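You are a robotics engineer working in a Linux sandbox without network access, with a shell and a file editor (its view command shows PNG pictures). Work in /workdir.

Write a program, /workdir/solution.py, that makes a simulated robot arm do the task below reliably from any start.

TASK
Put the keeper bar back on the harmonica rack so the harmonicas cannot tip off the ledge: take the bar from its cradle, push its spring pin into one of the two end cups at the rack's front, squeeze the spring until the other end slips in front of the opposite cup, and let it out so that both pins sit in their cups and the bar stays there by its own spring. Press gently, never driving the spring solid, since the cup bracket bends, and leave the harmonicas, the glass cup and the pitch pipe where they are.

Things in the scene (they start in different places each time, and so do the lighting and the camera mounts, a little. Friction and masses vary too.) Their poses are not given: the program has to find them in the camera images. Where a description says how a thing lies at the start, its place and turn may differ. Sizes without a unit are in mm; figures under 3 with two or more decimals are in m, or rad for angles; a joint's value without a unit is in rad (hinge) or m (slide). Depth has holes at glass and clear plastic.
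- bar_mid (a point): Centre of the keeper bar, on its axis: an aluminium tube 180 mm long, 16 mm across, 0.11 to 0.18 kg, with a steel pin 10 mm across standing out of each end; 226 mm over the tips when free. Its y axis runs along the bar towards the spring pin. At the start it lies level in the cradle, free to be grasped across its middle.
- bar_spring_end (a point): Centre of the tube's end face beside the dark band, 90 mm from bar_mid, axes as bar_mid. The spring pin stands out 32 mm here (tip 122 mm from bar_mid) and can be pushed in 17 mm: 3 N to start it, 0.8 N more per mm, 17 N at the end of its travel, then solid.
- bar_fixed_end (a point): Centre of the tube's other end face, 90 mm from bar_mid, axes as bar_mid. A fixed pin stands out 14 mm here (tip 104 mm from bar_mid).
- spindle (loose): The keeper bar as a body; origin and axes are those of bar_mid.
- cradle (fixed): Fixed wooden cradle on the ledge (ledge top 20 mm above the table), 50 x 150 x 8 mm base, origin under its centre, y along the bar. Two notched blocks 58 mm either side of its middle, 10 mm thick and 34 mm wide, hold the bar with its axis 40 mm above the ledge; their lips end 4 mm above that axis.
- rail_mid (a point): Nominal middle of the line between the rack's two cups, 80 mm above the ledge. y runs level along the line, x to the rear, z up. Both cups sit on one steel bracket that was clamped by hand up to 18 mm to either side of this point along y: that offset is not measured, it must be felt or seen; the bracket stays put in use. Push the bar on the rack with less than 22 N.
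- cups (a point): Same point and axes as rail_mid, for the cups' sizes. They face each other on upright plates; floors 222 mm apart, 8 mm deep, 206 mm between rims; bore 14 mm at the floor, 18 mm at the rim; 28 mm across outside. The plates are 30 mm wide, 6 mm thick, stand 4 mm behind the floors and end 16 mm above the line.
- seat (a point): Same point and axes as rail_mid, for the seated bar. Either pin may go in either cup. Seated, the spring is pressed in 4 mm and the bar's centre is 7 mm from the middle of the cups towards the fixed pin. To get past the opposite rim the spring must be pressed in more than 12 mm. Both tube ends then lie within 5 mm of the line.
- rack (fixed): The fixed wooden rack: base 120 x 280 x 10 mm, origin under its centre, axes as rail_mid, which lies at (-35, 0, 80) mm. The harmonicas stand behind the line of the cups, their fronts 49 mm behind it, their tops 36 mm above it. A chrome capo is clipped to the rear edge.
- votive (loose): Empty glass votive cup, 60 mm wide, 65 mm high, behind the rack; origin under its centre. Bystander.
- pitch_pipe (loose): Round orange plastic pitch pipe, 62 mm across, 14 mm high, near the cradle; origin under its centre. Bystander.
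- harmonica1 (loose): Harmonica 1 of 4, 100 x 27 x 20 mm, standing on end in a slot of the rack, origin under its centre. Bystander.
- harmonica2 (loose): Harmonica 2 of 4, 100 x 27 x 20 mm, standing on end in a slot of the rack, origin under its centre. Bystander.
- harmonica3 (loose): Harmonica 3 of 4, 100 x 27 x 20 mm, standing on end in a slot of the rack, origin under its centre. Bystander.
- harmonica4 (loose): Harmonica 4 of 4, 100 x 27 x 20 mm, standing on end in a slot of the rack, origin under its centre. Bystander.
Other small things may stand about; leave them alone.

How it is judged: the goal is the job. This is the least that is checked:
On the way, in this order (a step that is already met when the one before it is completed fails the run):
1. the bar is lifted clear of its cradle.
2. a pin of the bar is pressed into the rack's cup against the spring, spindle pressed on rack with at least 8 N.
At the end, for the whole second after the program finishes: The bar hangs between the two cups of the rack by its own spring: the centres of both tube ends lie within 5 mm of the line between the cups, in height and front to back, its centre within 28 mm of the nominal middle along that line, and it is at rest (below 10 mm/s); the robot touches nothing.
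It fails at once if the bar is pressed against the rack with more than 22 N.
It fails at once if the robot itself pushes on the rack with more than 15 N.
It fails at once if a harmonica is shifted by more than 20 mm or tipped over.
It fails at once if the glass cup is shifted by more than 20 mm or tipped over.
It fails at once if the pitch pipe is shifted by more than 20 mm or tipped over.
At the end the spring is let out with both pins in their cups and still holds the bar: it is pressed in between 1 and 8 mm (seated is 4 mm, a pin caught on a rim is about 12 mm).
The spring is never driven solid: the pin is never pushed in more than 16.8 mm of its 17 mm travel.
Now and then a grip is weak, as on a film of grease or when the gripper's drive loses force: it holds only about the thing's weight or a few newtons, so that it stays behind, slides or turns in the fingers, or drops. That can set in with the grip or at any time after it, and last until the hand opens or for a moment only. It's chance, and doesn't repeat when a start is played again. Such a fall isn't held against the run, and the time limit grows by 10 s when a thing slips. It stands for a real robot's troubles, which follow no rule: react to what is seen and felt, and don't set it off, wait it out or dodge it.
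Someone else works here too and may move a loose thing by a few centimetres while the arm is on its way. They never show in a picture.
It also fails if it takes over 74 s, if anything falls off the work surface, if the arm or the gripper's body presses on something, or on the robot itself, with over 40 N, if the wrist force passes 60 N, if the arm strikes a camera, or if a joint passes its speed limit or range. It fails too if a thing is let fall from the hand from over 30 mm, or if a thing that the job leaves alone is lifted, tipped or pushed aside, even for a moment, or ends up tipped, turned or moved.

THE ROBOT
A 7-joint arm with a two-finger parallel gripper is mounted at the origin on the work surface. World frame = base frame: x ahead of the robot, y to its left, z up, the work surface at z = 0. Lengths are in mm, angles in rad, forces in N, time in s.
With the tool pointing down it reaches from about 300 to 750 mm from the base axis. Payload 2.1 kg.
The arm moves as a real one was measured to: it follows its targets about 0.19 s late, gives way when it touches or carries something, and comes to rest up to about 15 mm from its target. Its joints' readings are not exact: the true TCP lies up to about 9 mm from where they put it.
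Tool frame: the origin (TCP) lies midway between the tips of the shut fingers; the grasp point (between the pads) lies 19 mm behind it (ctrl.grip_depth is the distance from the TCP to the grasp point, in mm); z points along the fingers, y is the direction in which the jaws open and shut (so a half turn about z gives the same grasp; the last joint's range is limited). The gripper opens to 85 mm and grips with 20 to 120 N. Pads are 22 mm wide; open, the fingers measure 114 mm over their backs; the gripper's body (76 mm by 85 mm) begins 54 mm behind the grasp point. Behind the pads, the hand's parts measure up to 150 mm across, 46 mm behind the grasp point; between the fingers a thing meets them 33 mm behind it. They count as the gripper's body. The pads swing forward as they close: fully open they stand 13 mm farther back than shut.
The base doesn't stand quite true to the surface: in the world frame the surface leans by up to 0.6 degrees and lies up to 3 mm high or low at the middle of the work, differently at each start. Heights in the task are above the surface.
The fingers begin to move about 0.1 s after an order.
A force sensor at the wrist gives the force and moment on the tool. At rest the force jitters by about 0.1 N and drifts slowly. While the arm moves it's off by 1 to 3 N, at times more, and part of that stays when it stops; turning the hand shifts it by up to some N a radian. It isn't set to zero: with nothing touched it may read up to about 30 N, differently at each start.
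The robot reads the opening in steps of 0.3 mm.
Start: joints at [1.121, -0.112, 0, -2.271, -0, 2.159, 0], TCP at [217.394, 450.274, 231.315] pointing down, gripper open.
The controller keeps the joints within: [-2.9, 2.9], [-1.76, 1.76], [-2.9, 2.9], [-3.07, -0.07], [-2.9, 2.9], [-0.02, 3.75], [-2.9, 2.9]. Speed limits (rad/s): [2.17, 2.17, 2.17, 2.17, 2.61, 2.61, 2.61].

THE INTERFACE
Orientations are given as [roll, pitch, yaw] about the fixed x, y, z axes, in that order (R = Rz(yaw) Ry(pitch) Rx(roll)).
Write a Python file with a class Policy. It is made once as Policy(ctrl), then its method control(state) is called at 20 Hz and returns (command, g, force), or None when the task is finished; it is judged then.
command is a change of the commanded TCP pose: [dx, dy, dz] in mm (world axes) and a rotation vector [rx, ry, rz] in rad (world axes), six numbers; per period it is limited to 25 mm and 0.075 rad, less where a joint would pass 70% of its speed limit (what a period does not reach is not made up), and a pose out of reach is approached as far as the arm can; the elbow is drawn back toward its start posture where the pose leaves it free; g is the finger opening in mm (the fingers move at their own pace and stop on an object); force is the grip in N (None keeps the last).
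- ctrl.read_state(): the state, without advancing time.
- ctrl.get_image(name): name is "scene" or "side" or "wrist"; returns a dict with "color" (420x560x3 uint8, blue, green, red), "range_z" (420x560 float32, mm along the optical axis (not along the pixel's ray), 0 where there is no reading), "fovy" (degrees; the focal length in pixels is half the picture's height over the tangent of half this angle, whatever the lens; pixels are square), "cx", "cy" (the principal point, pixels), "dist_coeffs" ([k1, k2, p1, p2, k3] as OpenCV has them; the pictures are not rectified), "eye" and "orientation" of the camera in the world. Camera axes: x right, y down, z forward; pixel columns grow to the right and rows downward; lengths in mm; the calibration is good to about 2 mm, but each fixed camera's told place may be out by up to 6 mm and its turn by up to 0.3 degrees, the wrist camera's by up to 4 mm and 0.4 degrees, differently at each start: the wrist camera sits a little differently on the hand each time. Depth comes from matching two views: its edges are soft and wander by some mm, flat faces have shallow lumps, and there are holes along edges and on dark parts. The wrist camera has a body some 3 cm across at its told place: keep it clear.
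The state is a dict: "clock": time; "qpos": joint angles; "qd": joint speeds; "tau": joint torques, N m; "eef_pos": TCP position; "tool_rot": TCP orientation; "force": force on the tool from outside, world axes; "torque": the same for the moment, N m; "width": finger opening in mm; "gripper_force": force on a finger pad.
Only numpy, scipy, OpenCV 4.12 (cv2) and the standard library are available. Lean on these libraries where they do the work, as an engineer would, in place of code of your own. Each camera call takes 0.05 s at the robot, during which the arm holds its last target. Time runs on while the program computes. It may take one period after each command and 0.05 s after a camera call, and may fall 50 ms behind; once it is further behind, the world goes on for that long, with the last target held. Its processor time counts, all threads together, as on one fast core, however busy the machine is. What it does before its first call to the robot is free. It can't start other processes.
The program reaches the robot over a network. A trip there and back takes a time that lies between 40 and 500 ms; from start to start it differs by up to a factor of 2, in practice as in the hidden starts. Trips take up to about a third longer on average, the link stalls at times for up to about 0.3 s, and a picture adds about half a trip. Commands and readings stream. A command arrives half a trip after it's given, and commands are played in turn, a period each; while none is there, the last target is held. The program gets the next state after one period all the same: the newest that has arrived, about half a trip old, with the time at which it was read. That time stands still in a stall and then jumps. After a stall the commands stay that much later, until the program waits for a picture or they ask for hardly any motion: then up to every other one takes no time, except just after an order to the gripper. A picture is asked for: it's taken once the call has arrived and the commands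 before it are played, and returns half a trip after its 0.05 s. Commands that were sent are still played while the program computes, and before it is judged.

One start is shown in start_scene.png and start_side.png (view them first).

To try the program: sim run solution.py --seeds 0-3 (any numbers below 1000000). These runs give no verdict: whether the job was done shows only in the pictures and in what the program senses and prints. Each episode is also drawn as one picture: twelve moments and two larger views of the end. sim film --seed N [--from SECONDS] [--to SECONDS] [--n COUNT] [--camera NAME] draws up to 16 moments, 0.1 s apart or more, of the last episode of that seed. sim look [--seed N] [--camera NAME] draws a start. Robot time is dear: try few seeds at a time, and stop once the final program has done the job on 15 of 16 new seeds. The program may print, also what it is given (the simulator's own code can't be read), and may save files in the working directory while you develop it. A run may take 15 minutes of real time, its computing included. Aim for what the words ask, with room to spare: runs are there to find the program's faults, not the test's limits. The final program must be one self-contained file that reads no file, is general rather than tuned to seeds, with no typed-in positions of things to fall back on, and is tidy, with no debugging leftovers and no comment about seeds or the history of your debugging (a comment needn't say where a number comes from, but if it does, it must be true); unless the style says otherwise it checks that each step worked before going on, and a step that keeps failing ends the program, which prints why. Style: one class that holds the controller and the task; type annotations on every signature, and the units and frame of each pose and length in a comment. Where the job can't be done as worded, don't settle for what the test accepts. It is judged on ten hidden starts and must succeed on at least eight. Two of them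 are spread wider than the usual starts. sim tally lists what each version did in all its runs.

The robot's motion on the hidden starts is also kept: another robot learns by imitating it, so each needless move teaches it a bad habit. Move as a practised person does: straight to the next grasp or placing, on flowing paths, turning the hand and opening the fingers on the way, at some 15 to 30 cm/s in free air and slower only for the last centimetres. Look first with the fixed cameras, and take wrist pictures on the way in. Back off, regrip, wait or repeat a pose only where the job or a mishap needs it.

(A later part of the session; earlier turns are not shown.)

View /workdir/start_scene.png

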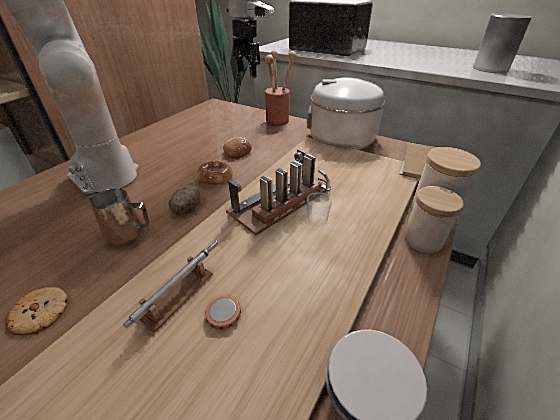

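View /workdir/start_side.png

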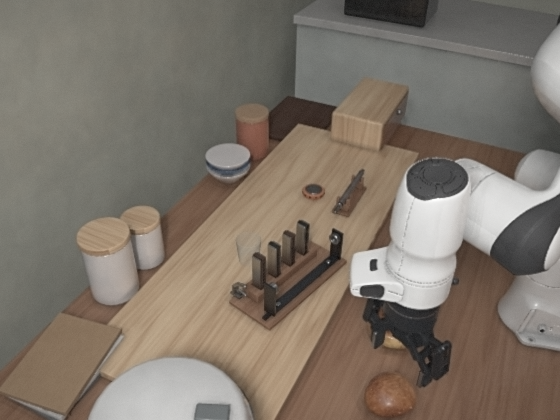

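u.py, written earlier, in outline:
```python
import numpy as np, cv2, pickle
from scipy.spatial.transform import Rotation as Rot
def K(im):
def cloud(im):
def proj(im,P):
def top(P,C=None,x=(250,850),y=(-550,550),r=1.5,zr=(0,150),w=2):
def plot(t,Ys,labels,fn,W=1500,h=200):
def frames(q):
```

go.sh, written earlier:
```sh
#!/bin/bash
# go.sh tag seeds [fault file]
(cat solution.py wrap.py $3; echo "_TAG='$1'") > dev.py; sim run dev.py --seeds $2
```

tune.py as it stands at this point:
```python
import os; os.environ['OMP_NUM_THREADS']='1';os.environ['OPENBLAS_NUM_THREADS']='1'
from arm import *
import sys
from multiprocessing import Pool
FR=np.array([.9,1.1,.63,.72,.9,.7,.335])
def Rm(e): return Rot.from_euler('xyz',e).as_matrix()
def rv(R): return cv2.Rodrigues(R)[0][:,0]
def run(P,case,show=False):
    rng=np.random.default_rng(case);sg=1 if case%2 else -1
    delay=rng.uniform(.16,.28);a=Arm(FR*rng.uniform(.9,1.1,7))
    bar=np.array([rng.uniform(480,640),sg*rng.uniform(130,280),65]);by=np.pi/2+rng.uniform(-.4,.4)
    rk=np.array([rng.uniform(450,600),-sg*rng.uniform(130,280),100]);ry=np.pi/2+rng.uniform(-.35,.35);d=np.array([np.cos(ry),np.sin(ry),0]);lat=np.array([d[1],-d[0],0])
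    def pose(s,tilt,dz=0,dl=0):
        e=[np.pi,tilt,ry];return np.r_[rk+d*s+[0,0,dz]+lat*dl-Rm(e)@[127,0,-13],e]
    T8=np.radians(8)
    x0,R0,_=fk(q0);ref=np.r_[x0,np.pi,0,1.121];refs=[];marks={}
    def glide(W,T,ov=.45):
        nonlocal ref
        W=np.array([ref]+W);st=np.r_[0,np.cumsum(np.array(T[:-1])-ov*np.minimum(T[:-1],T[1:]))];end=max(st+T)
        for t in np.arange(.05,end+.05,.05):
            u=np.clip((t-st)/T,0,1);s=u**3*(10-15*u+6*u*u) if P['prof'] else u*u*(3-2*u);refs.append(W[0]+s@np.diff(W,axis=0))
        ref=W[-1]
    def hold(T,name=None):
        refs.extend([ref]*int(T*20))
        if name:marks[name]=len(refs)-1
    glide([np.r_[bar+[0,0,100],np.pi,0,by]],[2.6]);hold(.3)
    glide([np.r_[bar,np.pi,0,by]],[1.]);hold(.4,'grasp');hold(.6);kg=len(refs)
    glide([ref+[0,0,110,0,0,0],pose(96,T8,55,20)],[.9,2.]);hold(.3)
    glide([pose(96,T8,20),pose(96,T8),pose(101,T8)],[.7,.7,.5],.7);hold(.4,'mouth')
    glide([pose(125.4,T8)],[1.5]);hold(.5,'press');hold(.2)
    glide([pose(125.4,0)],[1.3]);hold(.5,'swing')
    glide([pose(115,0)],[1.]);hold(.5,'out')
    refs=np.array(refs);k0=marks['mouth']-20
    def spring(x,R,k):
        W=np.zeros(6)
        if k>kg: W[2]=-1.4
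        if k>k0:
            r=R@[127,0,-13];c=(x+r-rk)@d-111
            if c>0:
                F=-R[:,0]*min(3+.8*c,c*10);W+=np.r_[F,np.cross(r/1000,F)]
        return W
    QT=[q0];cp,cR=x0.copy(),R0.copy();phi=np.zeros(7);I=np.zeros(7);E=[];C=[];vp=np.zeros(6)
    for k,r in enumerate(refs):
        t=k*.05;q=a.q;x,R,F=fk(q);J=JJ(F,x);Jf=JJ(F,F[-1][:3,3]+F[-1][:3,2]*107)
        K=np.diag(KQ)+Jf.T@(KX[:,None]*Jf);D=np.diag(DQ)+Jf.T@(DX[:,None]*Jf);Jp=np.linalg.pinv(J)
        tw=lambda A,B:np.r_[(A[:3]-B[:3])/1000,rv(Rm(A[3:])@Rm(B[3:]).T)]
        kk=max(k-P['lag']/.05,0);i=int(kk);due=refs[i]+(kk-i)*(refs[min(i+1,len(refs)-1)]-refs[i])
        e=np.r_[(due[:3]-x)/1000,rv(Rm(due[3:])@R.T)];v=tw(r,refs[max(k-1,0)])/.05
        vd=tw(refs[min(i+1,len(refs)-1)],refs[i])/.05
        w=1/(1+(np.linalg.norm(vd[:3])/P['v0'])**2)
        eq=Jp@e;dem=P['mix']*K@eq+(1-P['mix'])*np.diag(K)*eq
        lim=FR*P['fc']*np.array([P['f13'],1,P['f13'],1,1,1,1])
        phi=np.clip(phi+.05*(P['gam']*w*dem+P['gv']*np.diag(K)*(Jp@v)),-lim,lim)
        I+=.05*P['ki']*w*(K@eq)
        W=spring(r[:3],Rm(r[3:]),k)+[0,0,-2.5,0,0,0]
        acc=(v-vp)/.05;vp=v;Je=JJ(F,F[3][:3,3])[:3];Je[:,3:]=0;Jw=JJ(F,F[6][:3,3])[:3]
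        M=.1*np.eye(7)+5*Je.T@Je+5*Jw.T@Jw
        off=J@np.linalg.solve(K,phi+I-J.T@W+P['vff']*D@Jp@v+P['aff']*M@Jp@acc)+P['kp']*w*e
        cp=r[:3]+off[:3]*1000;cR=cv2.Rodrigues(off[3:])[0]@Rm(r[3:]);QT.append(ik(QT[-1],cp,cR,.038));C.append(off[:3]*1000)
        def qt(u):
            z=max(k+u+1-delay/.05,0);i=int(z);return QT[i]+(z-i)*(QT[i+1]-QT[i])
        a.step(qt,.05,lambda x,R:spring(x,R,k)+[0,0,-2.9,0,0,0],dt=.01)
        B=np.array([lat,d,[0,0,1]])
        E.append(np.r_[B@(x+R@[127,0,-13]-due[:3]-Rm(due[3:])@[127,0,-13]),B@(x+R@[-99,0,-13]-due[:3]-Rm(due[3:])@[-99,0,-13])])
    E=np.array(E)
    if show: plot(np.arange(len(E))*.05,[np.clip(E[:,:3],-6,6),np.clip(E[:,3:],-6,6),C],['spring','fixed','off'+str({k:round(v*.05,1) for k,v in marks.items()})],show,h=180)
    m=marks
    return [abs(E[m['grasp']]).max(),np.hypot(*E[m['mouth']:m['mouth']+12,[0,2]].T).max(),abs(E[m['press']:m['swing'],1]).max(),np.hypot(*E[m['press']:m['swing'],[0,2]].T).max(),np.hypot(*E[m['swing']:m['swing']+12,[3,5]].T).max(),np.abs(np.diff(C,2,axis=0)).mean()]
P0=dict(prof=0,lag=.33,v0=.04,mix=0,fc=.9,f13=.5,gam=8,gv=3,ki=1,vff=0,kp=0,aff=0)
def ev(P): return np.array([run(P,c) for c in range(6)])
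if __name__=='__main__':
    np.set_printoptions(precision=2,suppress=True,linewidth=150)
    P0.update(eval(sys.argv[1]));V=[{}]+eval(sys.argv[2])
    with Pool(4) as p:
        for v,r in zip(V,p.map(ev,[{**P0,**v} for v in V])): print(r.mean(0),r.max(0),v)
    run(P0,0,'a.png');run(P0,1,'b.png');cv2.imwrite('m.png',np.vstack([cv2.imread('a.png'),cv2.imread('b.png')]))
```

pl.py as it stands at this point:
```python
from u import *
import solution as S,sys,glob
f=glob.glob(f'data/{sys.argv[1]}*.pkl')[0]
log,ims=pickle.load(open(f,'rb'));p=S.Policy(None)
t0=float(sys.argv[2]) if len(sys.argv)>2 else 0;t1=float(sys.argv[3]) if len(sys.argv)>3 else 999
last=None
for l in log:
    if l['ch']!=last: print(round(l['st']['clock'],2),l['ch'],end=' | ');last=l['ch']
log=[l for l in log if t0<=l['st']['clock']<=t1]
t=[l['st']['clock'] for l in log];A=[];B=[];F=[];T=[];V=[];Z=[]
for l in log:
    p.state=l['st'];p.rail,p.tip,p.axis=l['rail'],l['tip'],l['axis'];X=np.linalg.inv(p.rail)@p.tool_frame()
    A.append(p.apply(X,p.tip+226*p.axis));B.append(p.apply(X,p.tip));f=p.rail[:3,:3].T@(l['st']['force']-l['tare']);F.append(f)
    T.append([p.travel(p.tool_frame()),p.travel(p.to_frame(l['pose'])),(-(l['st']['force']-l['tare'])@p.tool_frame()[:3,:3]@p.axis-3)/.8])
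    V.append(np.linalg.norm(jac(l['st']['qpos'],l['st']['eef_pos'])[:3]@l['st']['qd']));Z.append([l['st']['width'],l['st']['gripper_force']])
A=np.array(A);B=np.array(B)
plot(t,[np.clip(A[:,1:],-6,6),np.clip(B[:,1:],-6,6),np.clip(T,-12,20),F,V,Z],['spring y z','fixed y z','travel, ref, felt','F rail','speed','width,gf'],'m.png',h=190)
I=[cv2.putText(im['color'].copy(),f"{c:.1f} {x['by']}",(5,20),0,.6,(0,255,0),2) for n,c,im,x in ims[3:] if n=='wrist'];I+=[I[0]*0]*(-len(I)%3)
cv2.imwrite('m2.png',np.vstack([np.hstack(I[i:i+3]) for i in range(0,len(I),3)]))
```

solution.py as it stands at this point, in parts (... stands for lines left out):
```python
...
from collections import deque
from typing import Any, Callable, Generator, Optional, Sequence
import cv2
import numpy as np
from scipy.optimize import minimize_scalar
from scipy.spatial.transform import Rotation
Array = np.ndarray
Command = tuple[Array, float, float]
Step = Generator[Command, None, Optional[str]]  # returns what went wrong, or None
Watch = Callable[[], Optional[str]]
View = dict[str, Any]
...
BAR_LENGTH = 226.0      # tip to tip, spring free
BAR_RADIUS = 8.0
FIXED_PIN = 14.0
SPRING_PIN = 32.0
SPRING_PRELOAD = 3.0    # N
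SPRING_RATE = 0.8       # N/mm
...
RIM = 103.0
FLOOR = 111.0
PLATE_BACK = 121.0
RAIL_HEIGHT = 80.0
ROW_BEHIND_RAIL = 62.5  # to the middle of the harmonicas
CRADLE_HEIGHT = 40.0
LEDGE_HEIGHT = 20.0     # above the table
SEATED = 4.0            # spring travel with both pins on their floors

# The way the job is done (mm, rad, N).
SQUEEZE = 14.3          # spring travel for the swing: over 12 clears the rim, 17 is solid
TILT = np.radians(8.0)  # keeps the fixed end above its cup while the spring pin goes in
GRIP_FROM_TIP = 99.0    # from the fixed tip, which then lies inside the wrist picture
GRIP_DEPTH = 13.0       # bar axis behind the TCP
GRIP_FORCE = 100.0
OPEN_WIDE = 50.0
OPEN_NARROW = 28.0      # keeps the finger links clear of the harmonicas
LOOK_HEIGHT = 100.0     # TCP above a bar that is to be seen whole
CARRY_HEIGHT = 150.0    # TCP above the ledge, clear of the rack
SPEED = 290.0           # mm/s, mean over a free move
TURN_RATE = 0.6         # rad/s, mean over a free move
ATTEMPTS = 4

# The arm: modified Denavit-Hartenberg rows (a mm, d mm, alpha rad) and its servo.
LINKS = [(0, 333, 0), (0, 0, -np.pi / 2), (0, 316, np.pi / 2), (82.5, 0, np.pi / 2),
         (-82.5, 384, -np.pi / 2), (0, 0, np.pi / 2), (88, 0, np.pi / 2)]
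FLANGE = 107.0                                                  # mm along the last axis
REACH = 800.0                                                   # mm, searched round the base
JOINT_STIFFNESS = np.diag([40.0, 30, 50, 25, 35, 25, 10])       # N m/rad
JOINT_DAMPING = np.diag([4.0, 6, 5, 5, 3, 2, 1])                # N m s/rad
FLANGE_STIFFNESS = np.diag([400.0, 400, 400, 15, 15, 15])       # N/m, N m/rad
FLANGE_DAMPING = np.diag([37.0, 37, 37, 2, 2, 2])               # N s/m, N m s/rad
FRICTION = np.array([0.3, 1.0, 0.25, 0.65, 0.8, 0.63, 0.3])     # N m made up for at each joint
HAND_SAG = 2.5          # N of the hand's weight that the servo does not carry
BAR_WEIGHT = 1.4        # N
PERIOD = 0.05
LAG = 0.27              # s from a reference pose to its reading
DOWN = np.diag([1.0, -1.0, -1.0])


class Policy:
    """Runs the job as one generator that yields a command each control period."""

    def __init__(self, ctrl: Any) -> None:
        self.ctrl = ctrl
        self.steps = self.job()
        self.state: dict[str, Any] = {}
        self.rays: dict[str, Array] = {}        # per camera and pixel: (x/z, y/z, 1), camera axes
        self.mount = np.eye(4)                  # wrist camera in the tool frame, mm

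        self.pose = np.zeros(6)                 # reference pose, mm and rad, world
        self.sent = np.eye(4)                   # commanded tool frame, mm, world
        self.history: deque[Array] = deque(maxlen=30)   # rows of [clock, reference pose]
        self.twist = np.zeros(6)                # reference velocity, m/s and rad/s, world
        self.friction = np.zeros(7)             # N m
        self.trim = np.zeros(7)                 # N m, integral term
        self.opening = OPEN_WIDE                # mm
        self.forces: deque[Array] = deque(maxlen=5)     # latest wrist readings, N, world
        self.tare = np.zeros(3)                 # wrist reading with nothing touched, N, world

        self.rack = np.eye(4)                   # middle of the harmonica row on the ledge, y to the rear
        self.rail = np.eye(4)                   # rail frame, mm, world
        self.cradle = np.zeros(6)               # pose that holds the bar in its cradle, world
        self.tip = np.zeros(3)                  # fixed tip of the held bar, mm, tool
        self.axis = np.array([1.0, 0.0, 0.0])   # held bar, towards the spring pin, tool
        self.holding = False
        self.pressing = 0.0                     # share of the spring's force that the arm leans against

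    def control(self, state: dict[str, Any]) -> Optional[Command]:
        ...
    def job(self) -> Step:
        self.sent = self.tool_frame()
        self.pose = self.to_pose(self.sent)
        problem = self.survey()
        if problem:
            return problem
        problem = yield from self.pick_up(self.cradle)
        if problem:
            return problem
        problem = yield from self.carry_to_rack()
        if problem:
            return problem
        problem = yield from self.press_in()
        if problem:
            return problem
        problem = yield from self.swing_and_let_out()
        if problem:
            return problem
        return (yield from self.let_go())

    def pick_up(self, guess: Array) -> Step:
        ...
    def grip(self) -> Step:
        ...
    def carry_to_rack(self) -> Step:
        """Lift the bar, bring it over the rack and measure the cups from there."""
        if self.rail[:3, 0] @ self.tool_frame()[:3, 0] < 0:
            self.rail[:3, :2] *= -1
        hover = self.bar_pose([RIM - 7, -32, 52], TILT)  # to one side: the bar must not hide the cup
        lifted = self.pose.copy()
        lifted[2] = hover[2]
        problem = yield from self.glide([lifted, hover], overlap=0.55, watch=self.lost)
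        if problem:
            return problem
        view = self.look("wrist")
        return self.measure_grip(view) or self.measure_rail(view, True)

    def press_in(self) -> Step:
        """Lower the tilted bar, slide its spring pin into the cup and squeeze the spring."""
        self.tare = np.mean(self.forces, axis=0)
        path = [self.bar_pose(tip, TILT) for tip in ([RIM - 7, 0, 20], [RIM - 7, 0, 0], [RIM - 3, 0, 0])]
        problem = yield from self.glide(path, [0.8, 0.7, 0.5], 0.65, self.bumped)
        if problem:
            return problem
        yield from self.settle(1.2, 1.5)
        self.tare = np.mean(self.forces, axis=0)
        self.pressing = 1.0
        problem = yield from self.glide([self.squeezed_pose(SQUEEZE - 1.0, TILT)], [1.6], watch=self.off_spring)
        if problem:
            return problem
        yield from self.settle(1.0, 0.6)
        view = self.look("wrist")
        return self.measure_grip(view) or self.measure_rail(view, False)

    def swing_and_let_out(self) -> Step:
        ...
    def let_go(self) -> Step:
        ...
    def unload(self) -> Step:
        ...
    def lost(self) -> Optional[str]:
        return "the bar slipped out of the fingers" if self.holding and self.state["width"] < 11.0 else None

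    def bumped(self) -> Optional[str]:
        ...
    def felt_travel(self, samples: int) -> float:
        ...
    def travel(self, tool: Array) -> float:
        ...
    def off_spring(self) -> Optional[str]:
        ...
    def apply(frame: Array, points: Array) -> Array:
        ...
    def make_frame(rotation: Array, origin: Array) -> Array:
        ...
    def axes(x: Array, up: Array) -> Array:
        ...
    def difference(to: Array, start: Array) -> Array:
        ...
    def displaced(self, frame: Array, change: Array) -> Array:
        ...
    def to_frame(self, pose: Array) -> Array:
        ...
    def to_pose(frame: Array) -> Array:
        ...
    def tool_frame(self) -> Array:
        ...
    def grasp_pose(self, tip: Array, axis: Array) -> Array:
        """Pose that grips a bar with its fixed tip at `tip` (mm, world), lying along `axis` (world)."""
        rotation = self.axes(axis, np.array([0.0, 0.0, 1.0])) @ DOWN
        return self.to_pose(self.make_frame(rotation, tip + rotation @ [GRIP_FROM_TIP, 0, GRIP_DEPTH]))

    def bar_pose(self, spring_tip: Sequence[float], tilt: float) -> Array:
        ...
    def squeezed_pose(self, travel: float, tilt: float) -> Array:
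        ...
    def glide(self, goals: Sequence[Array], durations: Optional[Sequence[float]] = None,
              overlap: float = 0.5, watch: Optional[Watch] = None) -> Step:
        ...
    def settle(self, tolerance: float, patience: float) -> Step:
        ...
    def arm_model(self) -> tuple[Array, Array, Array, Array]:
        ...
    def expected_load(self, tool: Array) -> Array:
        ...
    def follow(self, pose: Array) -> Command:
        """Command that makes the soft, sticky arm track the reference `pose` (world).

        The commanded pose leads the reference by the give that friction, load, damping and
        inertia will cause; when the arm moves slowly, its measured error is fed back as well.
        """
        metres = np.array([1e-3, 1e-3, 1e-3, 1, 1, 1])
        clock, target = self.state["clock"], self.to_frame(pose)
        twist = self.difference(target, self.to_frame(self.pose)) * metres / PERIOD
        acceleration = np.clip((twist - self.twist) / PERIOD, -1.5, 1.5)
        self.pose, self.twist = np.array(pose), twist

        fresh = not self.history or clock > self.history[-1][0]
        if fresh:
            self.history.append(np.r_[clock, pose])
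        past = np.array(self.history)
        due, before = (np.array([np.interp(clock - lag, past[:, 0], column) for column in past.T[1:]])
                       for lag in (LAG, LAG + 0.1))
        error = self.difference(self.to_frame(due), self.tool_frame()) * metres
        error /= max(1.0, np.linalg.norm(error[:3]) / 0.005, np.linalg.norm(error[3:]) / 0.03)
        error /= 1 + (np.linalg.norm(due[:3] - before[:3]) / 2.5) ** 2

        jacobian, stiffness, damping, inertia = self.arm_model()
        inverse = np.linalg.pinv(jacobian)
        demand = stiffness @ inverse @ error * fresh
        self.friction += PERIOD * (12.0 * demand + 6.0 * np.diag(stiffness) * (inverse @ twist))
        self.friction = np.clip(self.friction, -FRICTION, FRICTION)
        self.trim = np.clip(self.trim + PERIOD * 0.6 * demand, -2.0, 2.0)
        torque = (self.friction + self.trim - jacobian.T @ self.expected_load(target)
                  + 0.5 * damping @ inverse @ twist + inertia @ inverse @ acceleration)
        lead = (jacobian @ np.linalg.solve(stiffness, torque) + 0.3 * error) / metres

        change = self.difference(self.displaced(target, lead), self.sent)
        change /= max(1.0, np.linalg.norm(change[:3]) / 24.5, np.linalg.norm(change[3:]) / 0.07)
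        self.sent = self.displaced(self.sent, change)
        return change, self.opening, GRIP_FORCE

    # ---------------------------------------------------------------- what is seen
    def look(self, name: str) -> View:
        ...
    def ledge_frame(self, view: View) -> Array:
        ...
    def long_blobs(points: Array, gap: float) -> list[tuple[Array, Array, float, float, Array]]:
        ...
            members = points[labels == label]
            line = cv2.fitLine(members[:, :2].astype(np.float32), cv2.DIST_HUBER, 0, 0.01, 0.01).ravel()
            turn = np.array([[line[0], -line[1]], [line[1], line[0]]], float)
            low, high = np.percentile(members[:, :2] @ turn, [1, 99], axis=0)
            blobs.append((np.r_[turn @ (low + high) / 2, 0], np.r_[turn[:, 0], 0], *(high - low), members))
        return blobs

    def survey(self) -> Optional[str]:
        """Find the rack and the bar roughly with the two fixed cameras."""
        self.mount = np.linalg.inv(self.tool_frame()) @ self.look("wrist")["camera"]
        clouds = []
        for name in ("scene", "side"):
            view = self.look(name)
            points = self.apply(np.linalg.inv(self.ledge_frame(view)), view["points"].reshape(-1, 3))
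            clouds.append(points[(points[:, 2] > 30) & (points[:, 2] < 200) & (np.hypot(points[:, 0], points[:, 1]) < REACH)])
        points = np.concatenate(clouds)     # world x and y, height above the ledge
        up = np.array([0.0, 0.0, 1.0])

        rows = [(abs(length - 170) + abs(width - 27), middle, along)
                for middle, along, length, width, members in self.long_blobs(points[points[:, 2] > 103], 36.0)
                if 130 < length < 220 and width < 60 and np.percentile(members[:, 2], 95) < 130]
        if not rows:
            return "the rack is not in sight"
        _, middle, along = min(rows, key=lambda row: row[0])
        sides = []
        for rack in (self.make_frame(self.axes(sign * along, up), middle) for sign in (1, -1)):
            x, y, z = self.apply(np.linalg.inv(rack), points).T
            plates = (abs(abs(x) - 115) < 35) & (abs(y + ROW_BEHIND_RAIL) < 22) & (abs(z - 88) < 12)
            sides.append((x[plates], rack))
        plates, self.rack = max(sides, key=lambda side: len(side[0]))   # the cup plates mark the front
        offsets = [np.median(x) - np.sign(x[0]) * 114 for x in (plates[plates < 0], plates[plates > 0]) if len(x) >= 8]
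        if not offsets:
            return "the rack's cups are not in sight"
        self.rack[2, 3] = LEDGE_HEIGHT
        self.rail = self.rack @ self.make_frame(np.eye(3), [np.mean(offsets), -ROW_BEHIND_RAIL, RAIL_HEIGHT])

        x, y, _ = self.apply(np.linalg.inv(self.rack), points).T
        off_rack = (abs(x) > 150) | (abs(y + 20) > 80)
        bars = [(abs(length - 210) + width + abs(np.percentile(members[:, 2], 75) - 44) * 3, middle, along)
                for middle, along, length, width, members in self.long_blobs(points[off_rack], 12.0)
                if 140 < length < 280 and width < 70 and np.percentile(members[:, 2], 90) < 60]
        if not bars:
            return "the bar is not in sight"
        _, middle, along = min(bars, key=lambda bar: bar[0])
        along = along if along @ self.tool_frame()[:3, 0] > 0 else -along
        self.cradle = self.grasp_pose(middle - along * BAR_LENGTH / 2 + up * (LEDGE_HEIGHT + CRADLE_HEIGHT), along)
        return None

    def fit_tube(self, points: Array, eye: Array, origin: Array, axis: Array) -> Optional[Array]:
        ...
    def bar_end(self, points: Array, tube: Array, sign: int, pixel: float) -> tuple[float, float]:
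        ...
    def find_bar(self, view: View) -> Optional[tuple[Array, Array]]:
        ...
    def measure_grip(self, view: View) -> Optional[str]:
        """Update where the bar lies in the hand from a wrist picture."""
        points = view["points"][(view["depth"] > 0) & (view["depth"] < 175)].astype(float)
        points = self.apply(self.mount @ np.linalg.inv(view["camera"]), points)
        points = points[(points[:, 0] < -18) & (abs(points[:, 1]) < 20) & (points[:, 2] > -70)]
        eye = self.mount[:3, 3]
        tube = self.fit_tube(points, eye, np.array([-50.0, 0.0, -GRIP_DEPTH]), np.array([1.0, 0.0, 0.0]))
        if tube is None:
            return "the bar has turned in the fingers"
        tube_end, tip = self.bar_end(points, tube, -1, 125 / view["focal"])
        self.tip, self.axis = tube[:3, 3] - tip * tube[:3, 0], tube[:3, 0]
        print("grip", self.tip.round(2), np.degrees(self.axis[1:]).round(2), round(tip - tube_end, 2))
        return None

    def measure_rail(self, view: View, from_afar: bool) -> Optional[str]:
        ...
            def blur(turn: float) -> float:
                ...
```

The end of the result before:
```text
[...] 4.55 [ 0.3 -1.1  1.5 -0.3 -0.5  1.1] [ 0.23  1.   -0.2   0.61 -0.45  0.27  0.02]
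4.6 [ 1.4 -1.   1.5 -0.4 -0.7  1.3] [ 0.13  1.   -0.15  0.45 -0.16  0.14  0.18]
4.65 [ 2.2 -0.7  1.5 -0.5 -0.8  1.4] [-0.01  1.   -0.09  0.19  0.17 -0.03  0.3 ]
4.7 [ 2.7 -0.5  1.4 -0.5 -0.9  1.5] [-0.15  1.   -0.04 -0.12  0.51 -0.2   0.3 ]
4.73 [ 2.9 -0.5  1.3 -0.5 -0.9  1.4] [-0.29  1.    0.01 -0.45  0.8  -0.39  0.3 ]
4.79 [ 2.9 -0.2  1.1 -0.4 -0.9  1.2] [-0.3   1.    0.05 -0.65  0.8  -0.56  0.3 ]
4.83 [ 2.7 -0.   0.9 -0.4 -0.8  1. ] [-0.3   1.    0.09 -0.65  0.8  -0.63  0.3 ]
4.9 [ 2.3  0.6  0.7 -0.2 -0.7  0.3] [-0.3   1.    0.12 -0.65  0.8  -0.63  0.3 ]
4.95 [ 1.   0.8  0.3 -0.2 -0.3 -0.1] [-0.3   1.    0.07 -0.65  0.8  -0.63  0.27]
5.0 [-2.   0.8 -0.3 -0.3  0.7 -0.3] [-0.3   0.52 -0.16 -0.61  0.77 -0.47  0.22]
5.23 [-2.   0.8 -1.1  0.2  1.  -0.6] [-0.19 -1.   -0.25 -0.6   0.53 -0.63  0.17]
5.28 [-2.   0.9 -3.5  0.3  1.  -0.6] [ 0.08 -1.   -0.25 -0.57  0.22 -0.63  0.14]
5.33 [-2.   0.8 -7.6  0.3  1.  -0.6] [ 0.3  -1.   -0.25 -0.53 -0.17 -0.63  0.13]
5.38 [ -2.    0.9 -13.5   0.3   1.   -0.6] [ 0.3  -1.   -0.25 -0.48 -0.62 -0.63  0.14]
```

```bash
cd /workdir; python3 - <<'E'
s=open('tune.py').read()
s=s.replace("eq=Jp@e;dem=P['mix']*K@eq+(1-P['mix'])*np.diag(K)*eq","""e/=max(1,np.linalg.norm(e[:3])/.005,np.linalg.norm(e[3:])/.03)
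        de=vd-J@(a.v+rng.normal(0,.002,7));eq=Jp@e;dem=K@(eq+P['td']*Jp@de)""")
s=s.replace("np.array([P['f13'],1,P['f13'],1,1,1,1])","np.array([P['f13'],1,P['f13'],1,P['f5'],P['f6'],P['f7']])")
s=s.replace("+P['kp']*w*e","+P['kp']*w*e+P['kd']*w*de").replace("delay=rng.uniform(.16,.28)","delay=rng.uniform(.16,.3)")
s=s.replace("hold(.4,'grasp');hold(.6)","hold(.3,'grasp');hold(.7)").replace("abs(E[m['grasp']]).max()","abs(E[m['grasp']:m['grasp']+12]).max()")
s=s.replace("np.abs(np.diff(C,2,axis=0)).mean()]","np.abs(np.diff(C,2,axis=0)).mean(),np.abs(np.diff(E[m['mouth']-5:],axis=0)).mean()*20]")
s=s.replace("aff=0)","aff=0,td=0,kd=0,f5=1,f6=1,f7=1)").replace("range(6)])","range(8)])").replace("[2.6])","[3.])").replace("[.9,2.]","[1.,2.4]")
open('tune.py','w').write(s)
E
cat > opt.py <<'E'
from tune import *
np.set_printoptions(precision=2,suppress=True,linewidth=150)
B=dict(P0,prof=1,vff=.5,aff=1,lag=.27,gv=6,gam=12,kp=.3,ki=.6,fc=.9,f13=.4,v0=.025)
sig=dict(vff=.15,aff=.15,lag=.02,gv=2,gam=4,kp=.15,ki=.25,fc=.07,f13=.2,v0=.01,td=.1,kd=.02,f5=.12,f6=.12,f7=.12)
wt=np.array([.5,1,1,.3,1,1.5,1.])
cost=lambda r:(r.mean(0)*.6+r.max(0)*.4)@wt
r=ev(B);print(cost(r),r.mean(0),r.max(0))
mu=dict(B,td=.15,kp=.15);rng=np.random.default_rng(0)
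with Pool(4) as p:
  for g in range(10):
    C=[dict(mu,**{k:max(0 if k!='v0' else .008,mu[k]+s*rng.normal()*.9**g) for k,s in sig.items()}) for i in range(23)]+[mu]
    R=p.map(ev,C);c=np.array([cost(r) for r in R]);o=np.argsort(c)[:6]
    print(c[-1].round(2),R[-1].mean(0),R[-1].max(0),{k:round(float(mu[k]),3) for k in sig},flush=True)
    mu=dict(mu,**{k:np.mean([C[i][k] for i in o]) for k in sig})
E
time python3 opt.py
```

```text
7.4322204089138495 [1.92 0.78 0.99 1.55 0.78 0.29 1.8 ] [2.71 1.37 1.43 3.5  1.11 0.33 2.44]
7.5 [1.69 0.82 1.06 1.68 0.75 0.32 1.82] [2.71 1.28 1.49 3.65 1.   0.36 2.57] {'vff': 0.5, 'aff': 1.0, 'lag': 0.27, 'gv': 6.0, 'gam': 12.0, 'kp': 0.15, 'ki': 0.6, 'fc': 0.9, 'f13': 0.4, 'v0': 0.025, 'td': 0.15, 'kd': 0.0, 'f5': 1.0, 'f6': 1.0, 'f7': 1.0}
7.12 [1.8  0.74 1.06 1.91 0.61 0.32 1.66] [3.11 1.13 1.48 3.9  0.75 0.36 2.16] {'vff': 0.477, 'aff': 1.005, 'lag': 0.272, 'gv': 5.359, 'gam': 14.701, 'kp': 0.147, 'ki': 0.628, 'fc': 0.886, 'f13': 0.244, 'v0': 0.016, 'td': 0.18, 'kd': 0.005, 'f5': 0.962, 'f6': 0.926, 'f7': 1.046}
6.9 [1.96 0.66 1.07 2.   0.53 0.33 1.52] [3.32 0.88 1.58 4.11 0.65 0.37 1.9 ] {'vff': 0.444, 'aff': 0.982, 'lag': 0.278, 'gv': 5.174, 'gam': 15.796, 'kp': 0.119, 'ki': 0.645, 'fc': 0.94, 'f13': 0.1, 'v0': 0.017, 'td': 0.177, 'kd': 0.008, 'f5': 0.93, 'f6': 0.868, 'f7': 1.046}
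6.81 [2.02 0.6  1.07 2.06 0.58 0.32 1.43] [3.32 0.91 1.5  4.11 0.81 0.36 1.68] {'vff': 0.448, 'aff': 0.967, 'lag': 0.28, 'gv': 6.168, 'gam': 18.367, 'kp': 0.074, 'ki': 0.481, 'fc': 0.874, 'f13': 0.081, 'v0': 0.017, 'td': 0.162, 'kd': 0.013, 'f5': 0.926, 'f6': 0.889, 'f7': 1.047}
6.6 [1.9  0.57 1.03 1.96 0.56 0.33 1.4 ] [3.1  0.96 1.47 4.05 0.76 0.37 1.58] {'vff': 0.486, 'aff': 0.993, 'lag': 0.29, 'gv': 6.456, 'gam': 19.488, 'kp': 0.146, 'ki': 0.391, 'fc': 0.889, 'f13': 0.03, 'v0': 0.016, 'td': 0.165, 'kd': 0.013, 'f5': 0.935, 'f6': 0.939, 'f7': 1.03}
6.52 [1.88 0.56 0.98 1.83 0.57 0.35 1.38] [3.04 0.91 1.45 3.9  0.86 0.39 1.54] {'vff': 0.486, 'aff': 0.936, 'lag': 0.289, 'gv': 6.635, 'gam': 20.46, 'kp': 0.169, 'ki': 0.318, 'fc': 0.919, 'f13': 0.025, 'v0': 0.019, 'td': 0.16, 'kd': 0.019, 'f5': 0.94, 'f6': 0.962, 'f7': 1.027}
6.58 [1.91 0.56 0.98 1.85 0.59 0.35 1.36] [3.17 0.95 1.41 3.91 0.9  0.4  1.55] {'vff': 0.485, 'aff': 0.923, 'lag': 0.287, 'gv': 6.79, 'gam': 21.127, 'kp': 0.168, 'ki': 0.335, 'fc': 0.917, 'f13': 0.051, 'v0': 0.014, 'td': 0.183, 'kd': 0.013, 'f5': 0.907, 'f6': 0.955, 'f7': 1.025}
6.6 [1.87 0.54 0.94 1.84 0.58 0.37 1.4 ] [2.83 1.15 1.39 3.92 0.94 0.4  1.57] {'vff': 0.472, 'aff': 0.955, 'lag': 0.279, 'gv': 6.445, 'gam': 22.074, 'kp': 0.213, 'ki': 0.298, 'fc': 0.927, 'f13': 0.066, 'v0': 0.013, 'td': 0.195, 'kd': 0.011, 'f5': 0.921, 'f6': 0.95, 'f7': 0.993}
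6.61 [1.85 0.55 0.97 1.93 0.52 0.36 1.41] [2.66 1.19 1.42 4.07 0.84 0.4  1.66] {'vff': 0.506, 'aff': 0.992, 'lag': 0.277, 'gv': 6.335, 'gam': 23.724, 'kp': 0.175, 'ki': 0.308, 'fc': 0.908, 'f13': 0.013, 'v0': 0.014, 'td': 0.178, 'kd': 0.015, 'f5': 0.971, 'f6': 0.929, 'f7': 0.983}
6.58 [1.84 0.57 0.96 1.9  0.54 0.37 1.4 ] [2.74 1.14 1.38 4.07 0.87 0.41 1.57] {'vff': 0.512, 'aff': 1.013, 'lag': 0.279, 'gv': 6.614, 'gam': 23.29, 'kp': 0.202, 'ki': 0.257, 'fc': 0.903, 'f13': 0.019, 'v0': 0.014, 'td': 0.187, 'kd': 0.015, 'f5': 0.933, 'f6': 0.942, 'f7': 0.955}

real	3m33.654s
user	13m55.550s
sys	0m0.104s
```

```bash
cd /workdir; python3 - <<'E'
s=open('solution.py').read()
def R(a,b):
    global s
    assert a in s,a
    s=s.replace(a,b)
R("[0.3, 1.0, 0.25, 0.65, 0.8, 0.63, 0.3])     #","[0, 1.0, 0, 0.65, 0.75, 0.59, 0.28])        #")
R("LAG = 0.27 ","LAG = 0.28 ");R("SPEED = 290.0","SPEED = 240.0");R("GRIP_FROM_TIP = 99.0 ","GRIP_FROM_TIP = 102.0")
R("GRIP_FORCE = 100.0","GRIP_FORCE = 80.0")
a=s.index("        error = self.difference(self.to_frame(due)");b=s.index("        change = self.difference(self.displaced")
s=s[:a]+'''        due_twist = self.difference(self.to_frame(due), self.to_frame(before)) * metres / 0.1
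        trust = 1 / (1 + (np.linalg.norm(due_twist[:3]) / 0.016) ** 2)
        error = self.difference(self.to_frame(due), self.tool_frame()) * metres
        error *= trust / max(1.0, np.linalg.norm(error[:3]) / 0.005, np.linalg.norm(error[3:]) / 0.03)

        jacobian, stiffness, damping, inertia = self.arm_model()
        inverse = np.linalg.pinv(jacobian)
        if fresh:
            foreseen = error + 0.17 * trust * (due_twist - jacobian @ self.state["qd"])
            self.friction += PERIOD * 20.0 * stiffness @ inverse @ foreseen
            self.trim = np.clip(self.trim + PERIOD * 0.4 * stiffness @ inverse @ error, -2.0, 2.0)
        self.friction += PERIOD * 6.5 * np.diag(stiffness) * (inverse @ twist)
        self.friction = np.clip(self.friction, -FRICTION, FRICTION)
        torque = (self.friction + self.trim - jacobian.T @ self.expected_load(target)
                  + 0.5 * damping @ inverse @ twist + inertia @ inverse @ acceleration)
        lead = (jacobian @ np.linalg.solve(stiffness, torque) + 0.17 * error) / metres

'''+s[b:]
R('''        self.mount = np.linalg.inv(self.tool_frame()) @ self.look("wrist")["camera"]
''','')
R("        problem = self.survey()","        self.measure_hand()\n        problem = self.survey()")
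R('''    def survey(self)''','''    def measure_hand(self) -> None:
        """Note where the wrist camera sits and where it sees the middle between the open pads."""
        view, to_tool = self.look("wrist"), np.linalg.inv(self.tool_frame())
        self.mount = to_tool @ view["camera"]
        x, y, z = self.apply(to_tool, view["points"][view["depth"] < 175]).T
        pads = y[(abs(x) < 8) & (abs(abs(y) - self.state["width"] / 2) < 12) & (abs(z + 30) < 10)]
        if min(np.sum(pads < 0), np.sum(pads > 0)) > 50:
            self.jaw_middle = (np.median(pads[pads < 0]) + np.median(pads[pads > 0])) / 2

    def survey(self)''')
R("rotation @ [GRIP_FROM_TIP, 0, GRIP_DEPTH]","rotation @ [GRIP_FROM_TIP, -self.jaw_middle, GRIP_DEPTH]")
R("np.array([-50.0, 0.0, -GRIP_DEPTH])","np.array([-50.0, self.jaw_middle, -GRIP_DEPTH])")
R("in the tool frame, mm\n","in the tool frame, mm\n        self.jaw_middle = 0.0                   # tool y at which that camera sees the jaws meet, mm\n")
R('''        view = self.look("wrist")
        return self.measure_grip(view) or self.measure_rail(view, False)''','''        view = self.look("wrist")
        keep = self.rail, self.tip, self.axis
        self.measure_grip(view); self.measure_rail(view, False)
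        self.rail, self.tip, self.axis = keep
        return None''')
R('''self.state["width"] < 11.0''','''self.state["width"] < 9.0''')
open('solution.py','w').write(s)
E
cat > sm.py <<'E'
from u import *
import solution as S,sys,glob
np.set_printoptions(precision=1,suppress=True,linewidth=170)
for f in sorted(glob.glob(f'data/{sys.argv[1]}*.pkl')):
    log,ims=pickle.load(open(f,'rb'));p=S.Policy(None);rows=[]
    for l in log:
        p.state=l['st'];p.rail,p.tip,p.axis=l['rail'],l['tip'],l['axis'];X=np.linalg.inv(p.rail)@p.tool_frame()
        rows.append(np.r_[l['st']['clock'],p.apply(X,p.tip+226*p.axis),p.apply(X,p.tip),(-(l['st']['force']-l['tare'])@p.tool_frame()[:3,:3]@p.axis-3)/.8])
    r=np.array(rows);ch=np.array([l['ch'] for l in log])
    un=np.flatnonzero(np.char.find(ch,'unload')>=0);sw=np.char.find(ch,'swing')>=0;pr=np.char.find(ch,'press')>=0
    if not len(un): print(f,'no');continue
    k=un[-1];seat=r[k,1]-111-4
    ent=np.flatnonzero(pr&(r[:,1]>103))[-0];cross=sw&(r[:,6]<19)&(r[:,6]>4);en2=np.flatnonzero(sw&(r[:,4]<-103)&(r[:,6]<6))
    c=r[:,1]-111-seat
    print(f[5:-4],'T%.1f'%r[-1,0],'kin-true %.1f'%seat,'felt-true %.1f'%np.mean((r[:,7]-c)[cross]),'travel max %.1f min@cross %.1f'%(c[pr|sw].max(),c[cross].min()),'enter',r[ent,2:4],'enter2',r[en2[0],5:7],'seated',r[k,[2,3,5,6]],'maxfelt %.1f'%r[pr|sw,7].max())
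E
./go.sh b 2-9; python3 sm.py b_
```

```text
seed 2: ran (20.12 s, 0.1 s of it while the program computed)
  peaks (forces smoothed over 0.04 s; joint_speed as a share of its limit): {'wrist_N': 14.47, 'joint_speed': 0.36}
  printed:
    find 85.51588998589457 12.561627562570578 91.21641042952298 30.258461766448676 219.55238974443682
    grip [-103.44   -0.18  -13.65] [-0.08  0.42] 13.41
    grip [-103.25   -0.35  -13.17] [0.09 0.17] 13.17
    rail [-4.7  -1.89 -0.44] 16.8 26.4 0.8548578627129135
    grip [-103.71   -0.11  -12.76] [-0.11 -0.09] 7.05
    rail [ 4.37  0.41 -3.08] 13.29 26.66 
    The bar is seated in both cups.
    log b_80994
seed 3: ran (12.77 s, 0.12 s of it while the program computed)
  peaks (forces smoothed over 0.04 s; joint_speed as a share of its limit): {'wrist_N': 8.73, 'joint_speed': 0.38}
  printed:
    find 89.32447221910022 11.957413889219168 92.57940367632492 28.268914044434666 222.13020382907897
    grip [-102.52    0.53  -12.07] [-0.15  0.16] 13.36
    grip [-102.33    0.57  -12.27] [-0.15  0.21] 11.2
    rail [-7.43 -1.25 -0.18] 17.4 27.27 0.2449536902265272
    Stopped: the bar slid in the fingers.
    log b_75893
seed 4: ran (14.29 s, 0.1 s of it while the program computed)
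  peaks (forces smoothed over 0.04 s; joint_speed as a share of its limit): {'wrist_N': 8.87, 'joint_speed': 0.37}
  printed:
    find 90.94841122381699 13.632504621384342 85.81352868237332 32.84433391147584 223.2387784390505
    grip [-102.58    0.37  -12.47] [ 0.03 -0.13] 12.78
    grip [-102.33    0.62  -13.24] [-0.14  0.31] 12.63
    rail [-3.61 -6.51 -0.1 ] 17.84 27.67 0.6861107119039361
    Stopped: the bar slid in the fingers.
    log b_81845
seed 5: ran (4.52 s, 0.09 s of it while the program computed)
  peaks (forces smoothed over 0.04 s; joint_speed as a share of its limit): {'wrist_N': 1.63, 'joint_speed': 0.25}
  printed:
    find 87.46516588952457 12.794699917856406 89.91720180933666 22.075057126237766 212.2521247429554
    Stopped: the bar is not in sight.
    log b_69044
seed 6: ran (12.68 s, 0.09 s of it while the program computed)
  peaks (forces smoothed over 0.04 s; joint_speed as a share of its limit): {'wrist_N': 7.73, 'joint_speed': 0.34}
  printed:
    find 90.14637472203133 12.766545916791543 87.9037241116275 29.08634187350765 219.90298662395801
    grip [-104.06   -0.55  -12.59] [-0.38  0.17] 13.26
    grip [-103.81   -0.59  -12.63] [-0.33  0.18] 8.42
    rail [-5.8  -4.05 -0.22] 17.86 26.78 -0.04558308146541328
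    Stopped: the bar slid in the fingers.
    log b_68103
seed 7: ran (12.44 s, 0.09 s of it while the program computed)
  peaks (forces smoothed over 0.04 s; joint_speed as a share of its limit): {'wrist_N': 8.16, 'joint_speed': 0.53}
  printed:
    find 92.5705965444765 28.509769346829827 86.43063968606126 12.82828538623744 220.33929096360504
    grip [-101.33    1.82  -11.17] [-0.31  0.13] 13.41
    grip [-101.33    1.72  -11.18] [-0.26  0.19] 13.18
    rail [-10.01  -9.41  -0.61] 17.38 27.55 0.6997875380087465
    Stopped: the bar slid in the fingers.
    log b_54498
seed 8: ran (21.42 s, 0.1 s of it while the program computed)
  peaks (forces smoothed over 0.04 s; joint_speed as a share of its limit): {'wrist_N': 14.28, 'joint_speed': 0.44}
  printed:
    find 92.81044649862034 13.691115364033635 86.70228399017385 28.59846134108635 221.80230719391417
    grip [-103.89    1.96  -13.22] [-0.17  0.11] 13.18
    grip [-104.23    1.95  -13.86] [-0.06  0.46] 13.26
    rail [ 1.12 -6.1  -0.22] 17.91 28.01 -0.27433369842512095
    grip [-104.38    2.15  -13.6 ] [-0.33  0.35] 7.11
    rail [ 4.39 -1.33 -3.46] 11.93 26.03 
    The bar is seated in both cups.
    log b_97669
seed 9: ran (9.77 s, 0.08 s of it while the program computed)
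  peaks (forces smoothed over 0.04 s; joint_speed as a share of its limit): {'wrist_N': 3.09, 'joint_speed': 0.57}
  printed:
    find 89.21773101459141 28.52713025173209 87.18152928618044 13.522622549032064 218.449013101536
    grip [-101.93   -1.04  -11.78] [-0.18  0.32] 13.4
    grip [-101.68   -1.25  -11.78] [0.07 0.32] 13.11
    rail [-7.05 -3.37 -0.52] 16.94 25.6 0.4283268582999822
    Stopped: the cup is partly hidden.
    log b_73622
seed 2 drawn, picture: /workdir/pics/film_26_2.png
seed 3 drawn, picture: /workdir/pics/film_26_3.png
seed 4 drawn, picture: /workdir/pics/film_26_4.png
seed 5 drawn, picture: /workdir/pics/film_26_5.png
seed 6 drawn, picture: /workdir/pics/film_26_6.png
seed 7 drawn, picture: /workdir/pics/film_26_7.png
seed 8 drawn, picture: /workdir/pics/film_26_8.png
seed 9 drawn, picture: /workdir/pics/film_26_9.png
8 run
data/b_54498.pkl no
data/b_68103.pkl no
data/b_69044.pkl no
data/b_73622.pkl no
data/b_75893.pkl no
b_80994 T18.6 kin-true 3.1 felt-true -0.6 travel max 14.9 min@cross 14.3 enter [-0.7  0.1] enter2 [0.  0.3] seated [-0.4  0.6  0.2  0.2] maxfelt 14.7
data/b_81845.pkl no
b_97669 T19.8 kin-true 2.9 felt-true -0.4 travel max 14.6 min@cross 14.0 enter [-0.3 -0.3] enter2 [ 0.1 -0.3] seated [-0.1 -0.1  0.4 -0.4] maxfelt 14.5
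```

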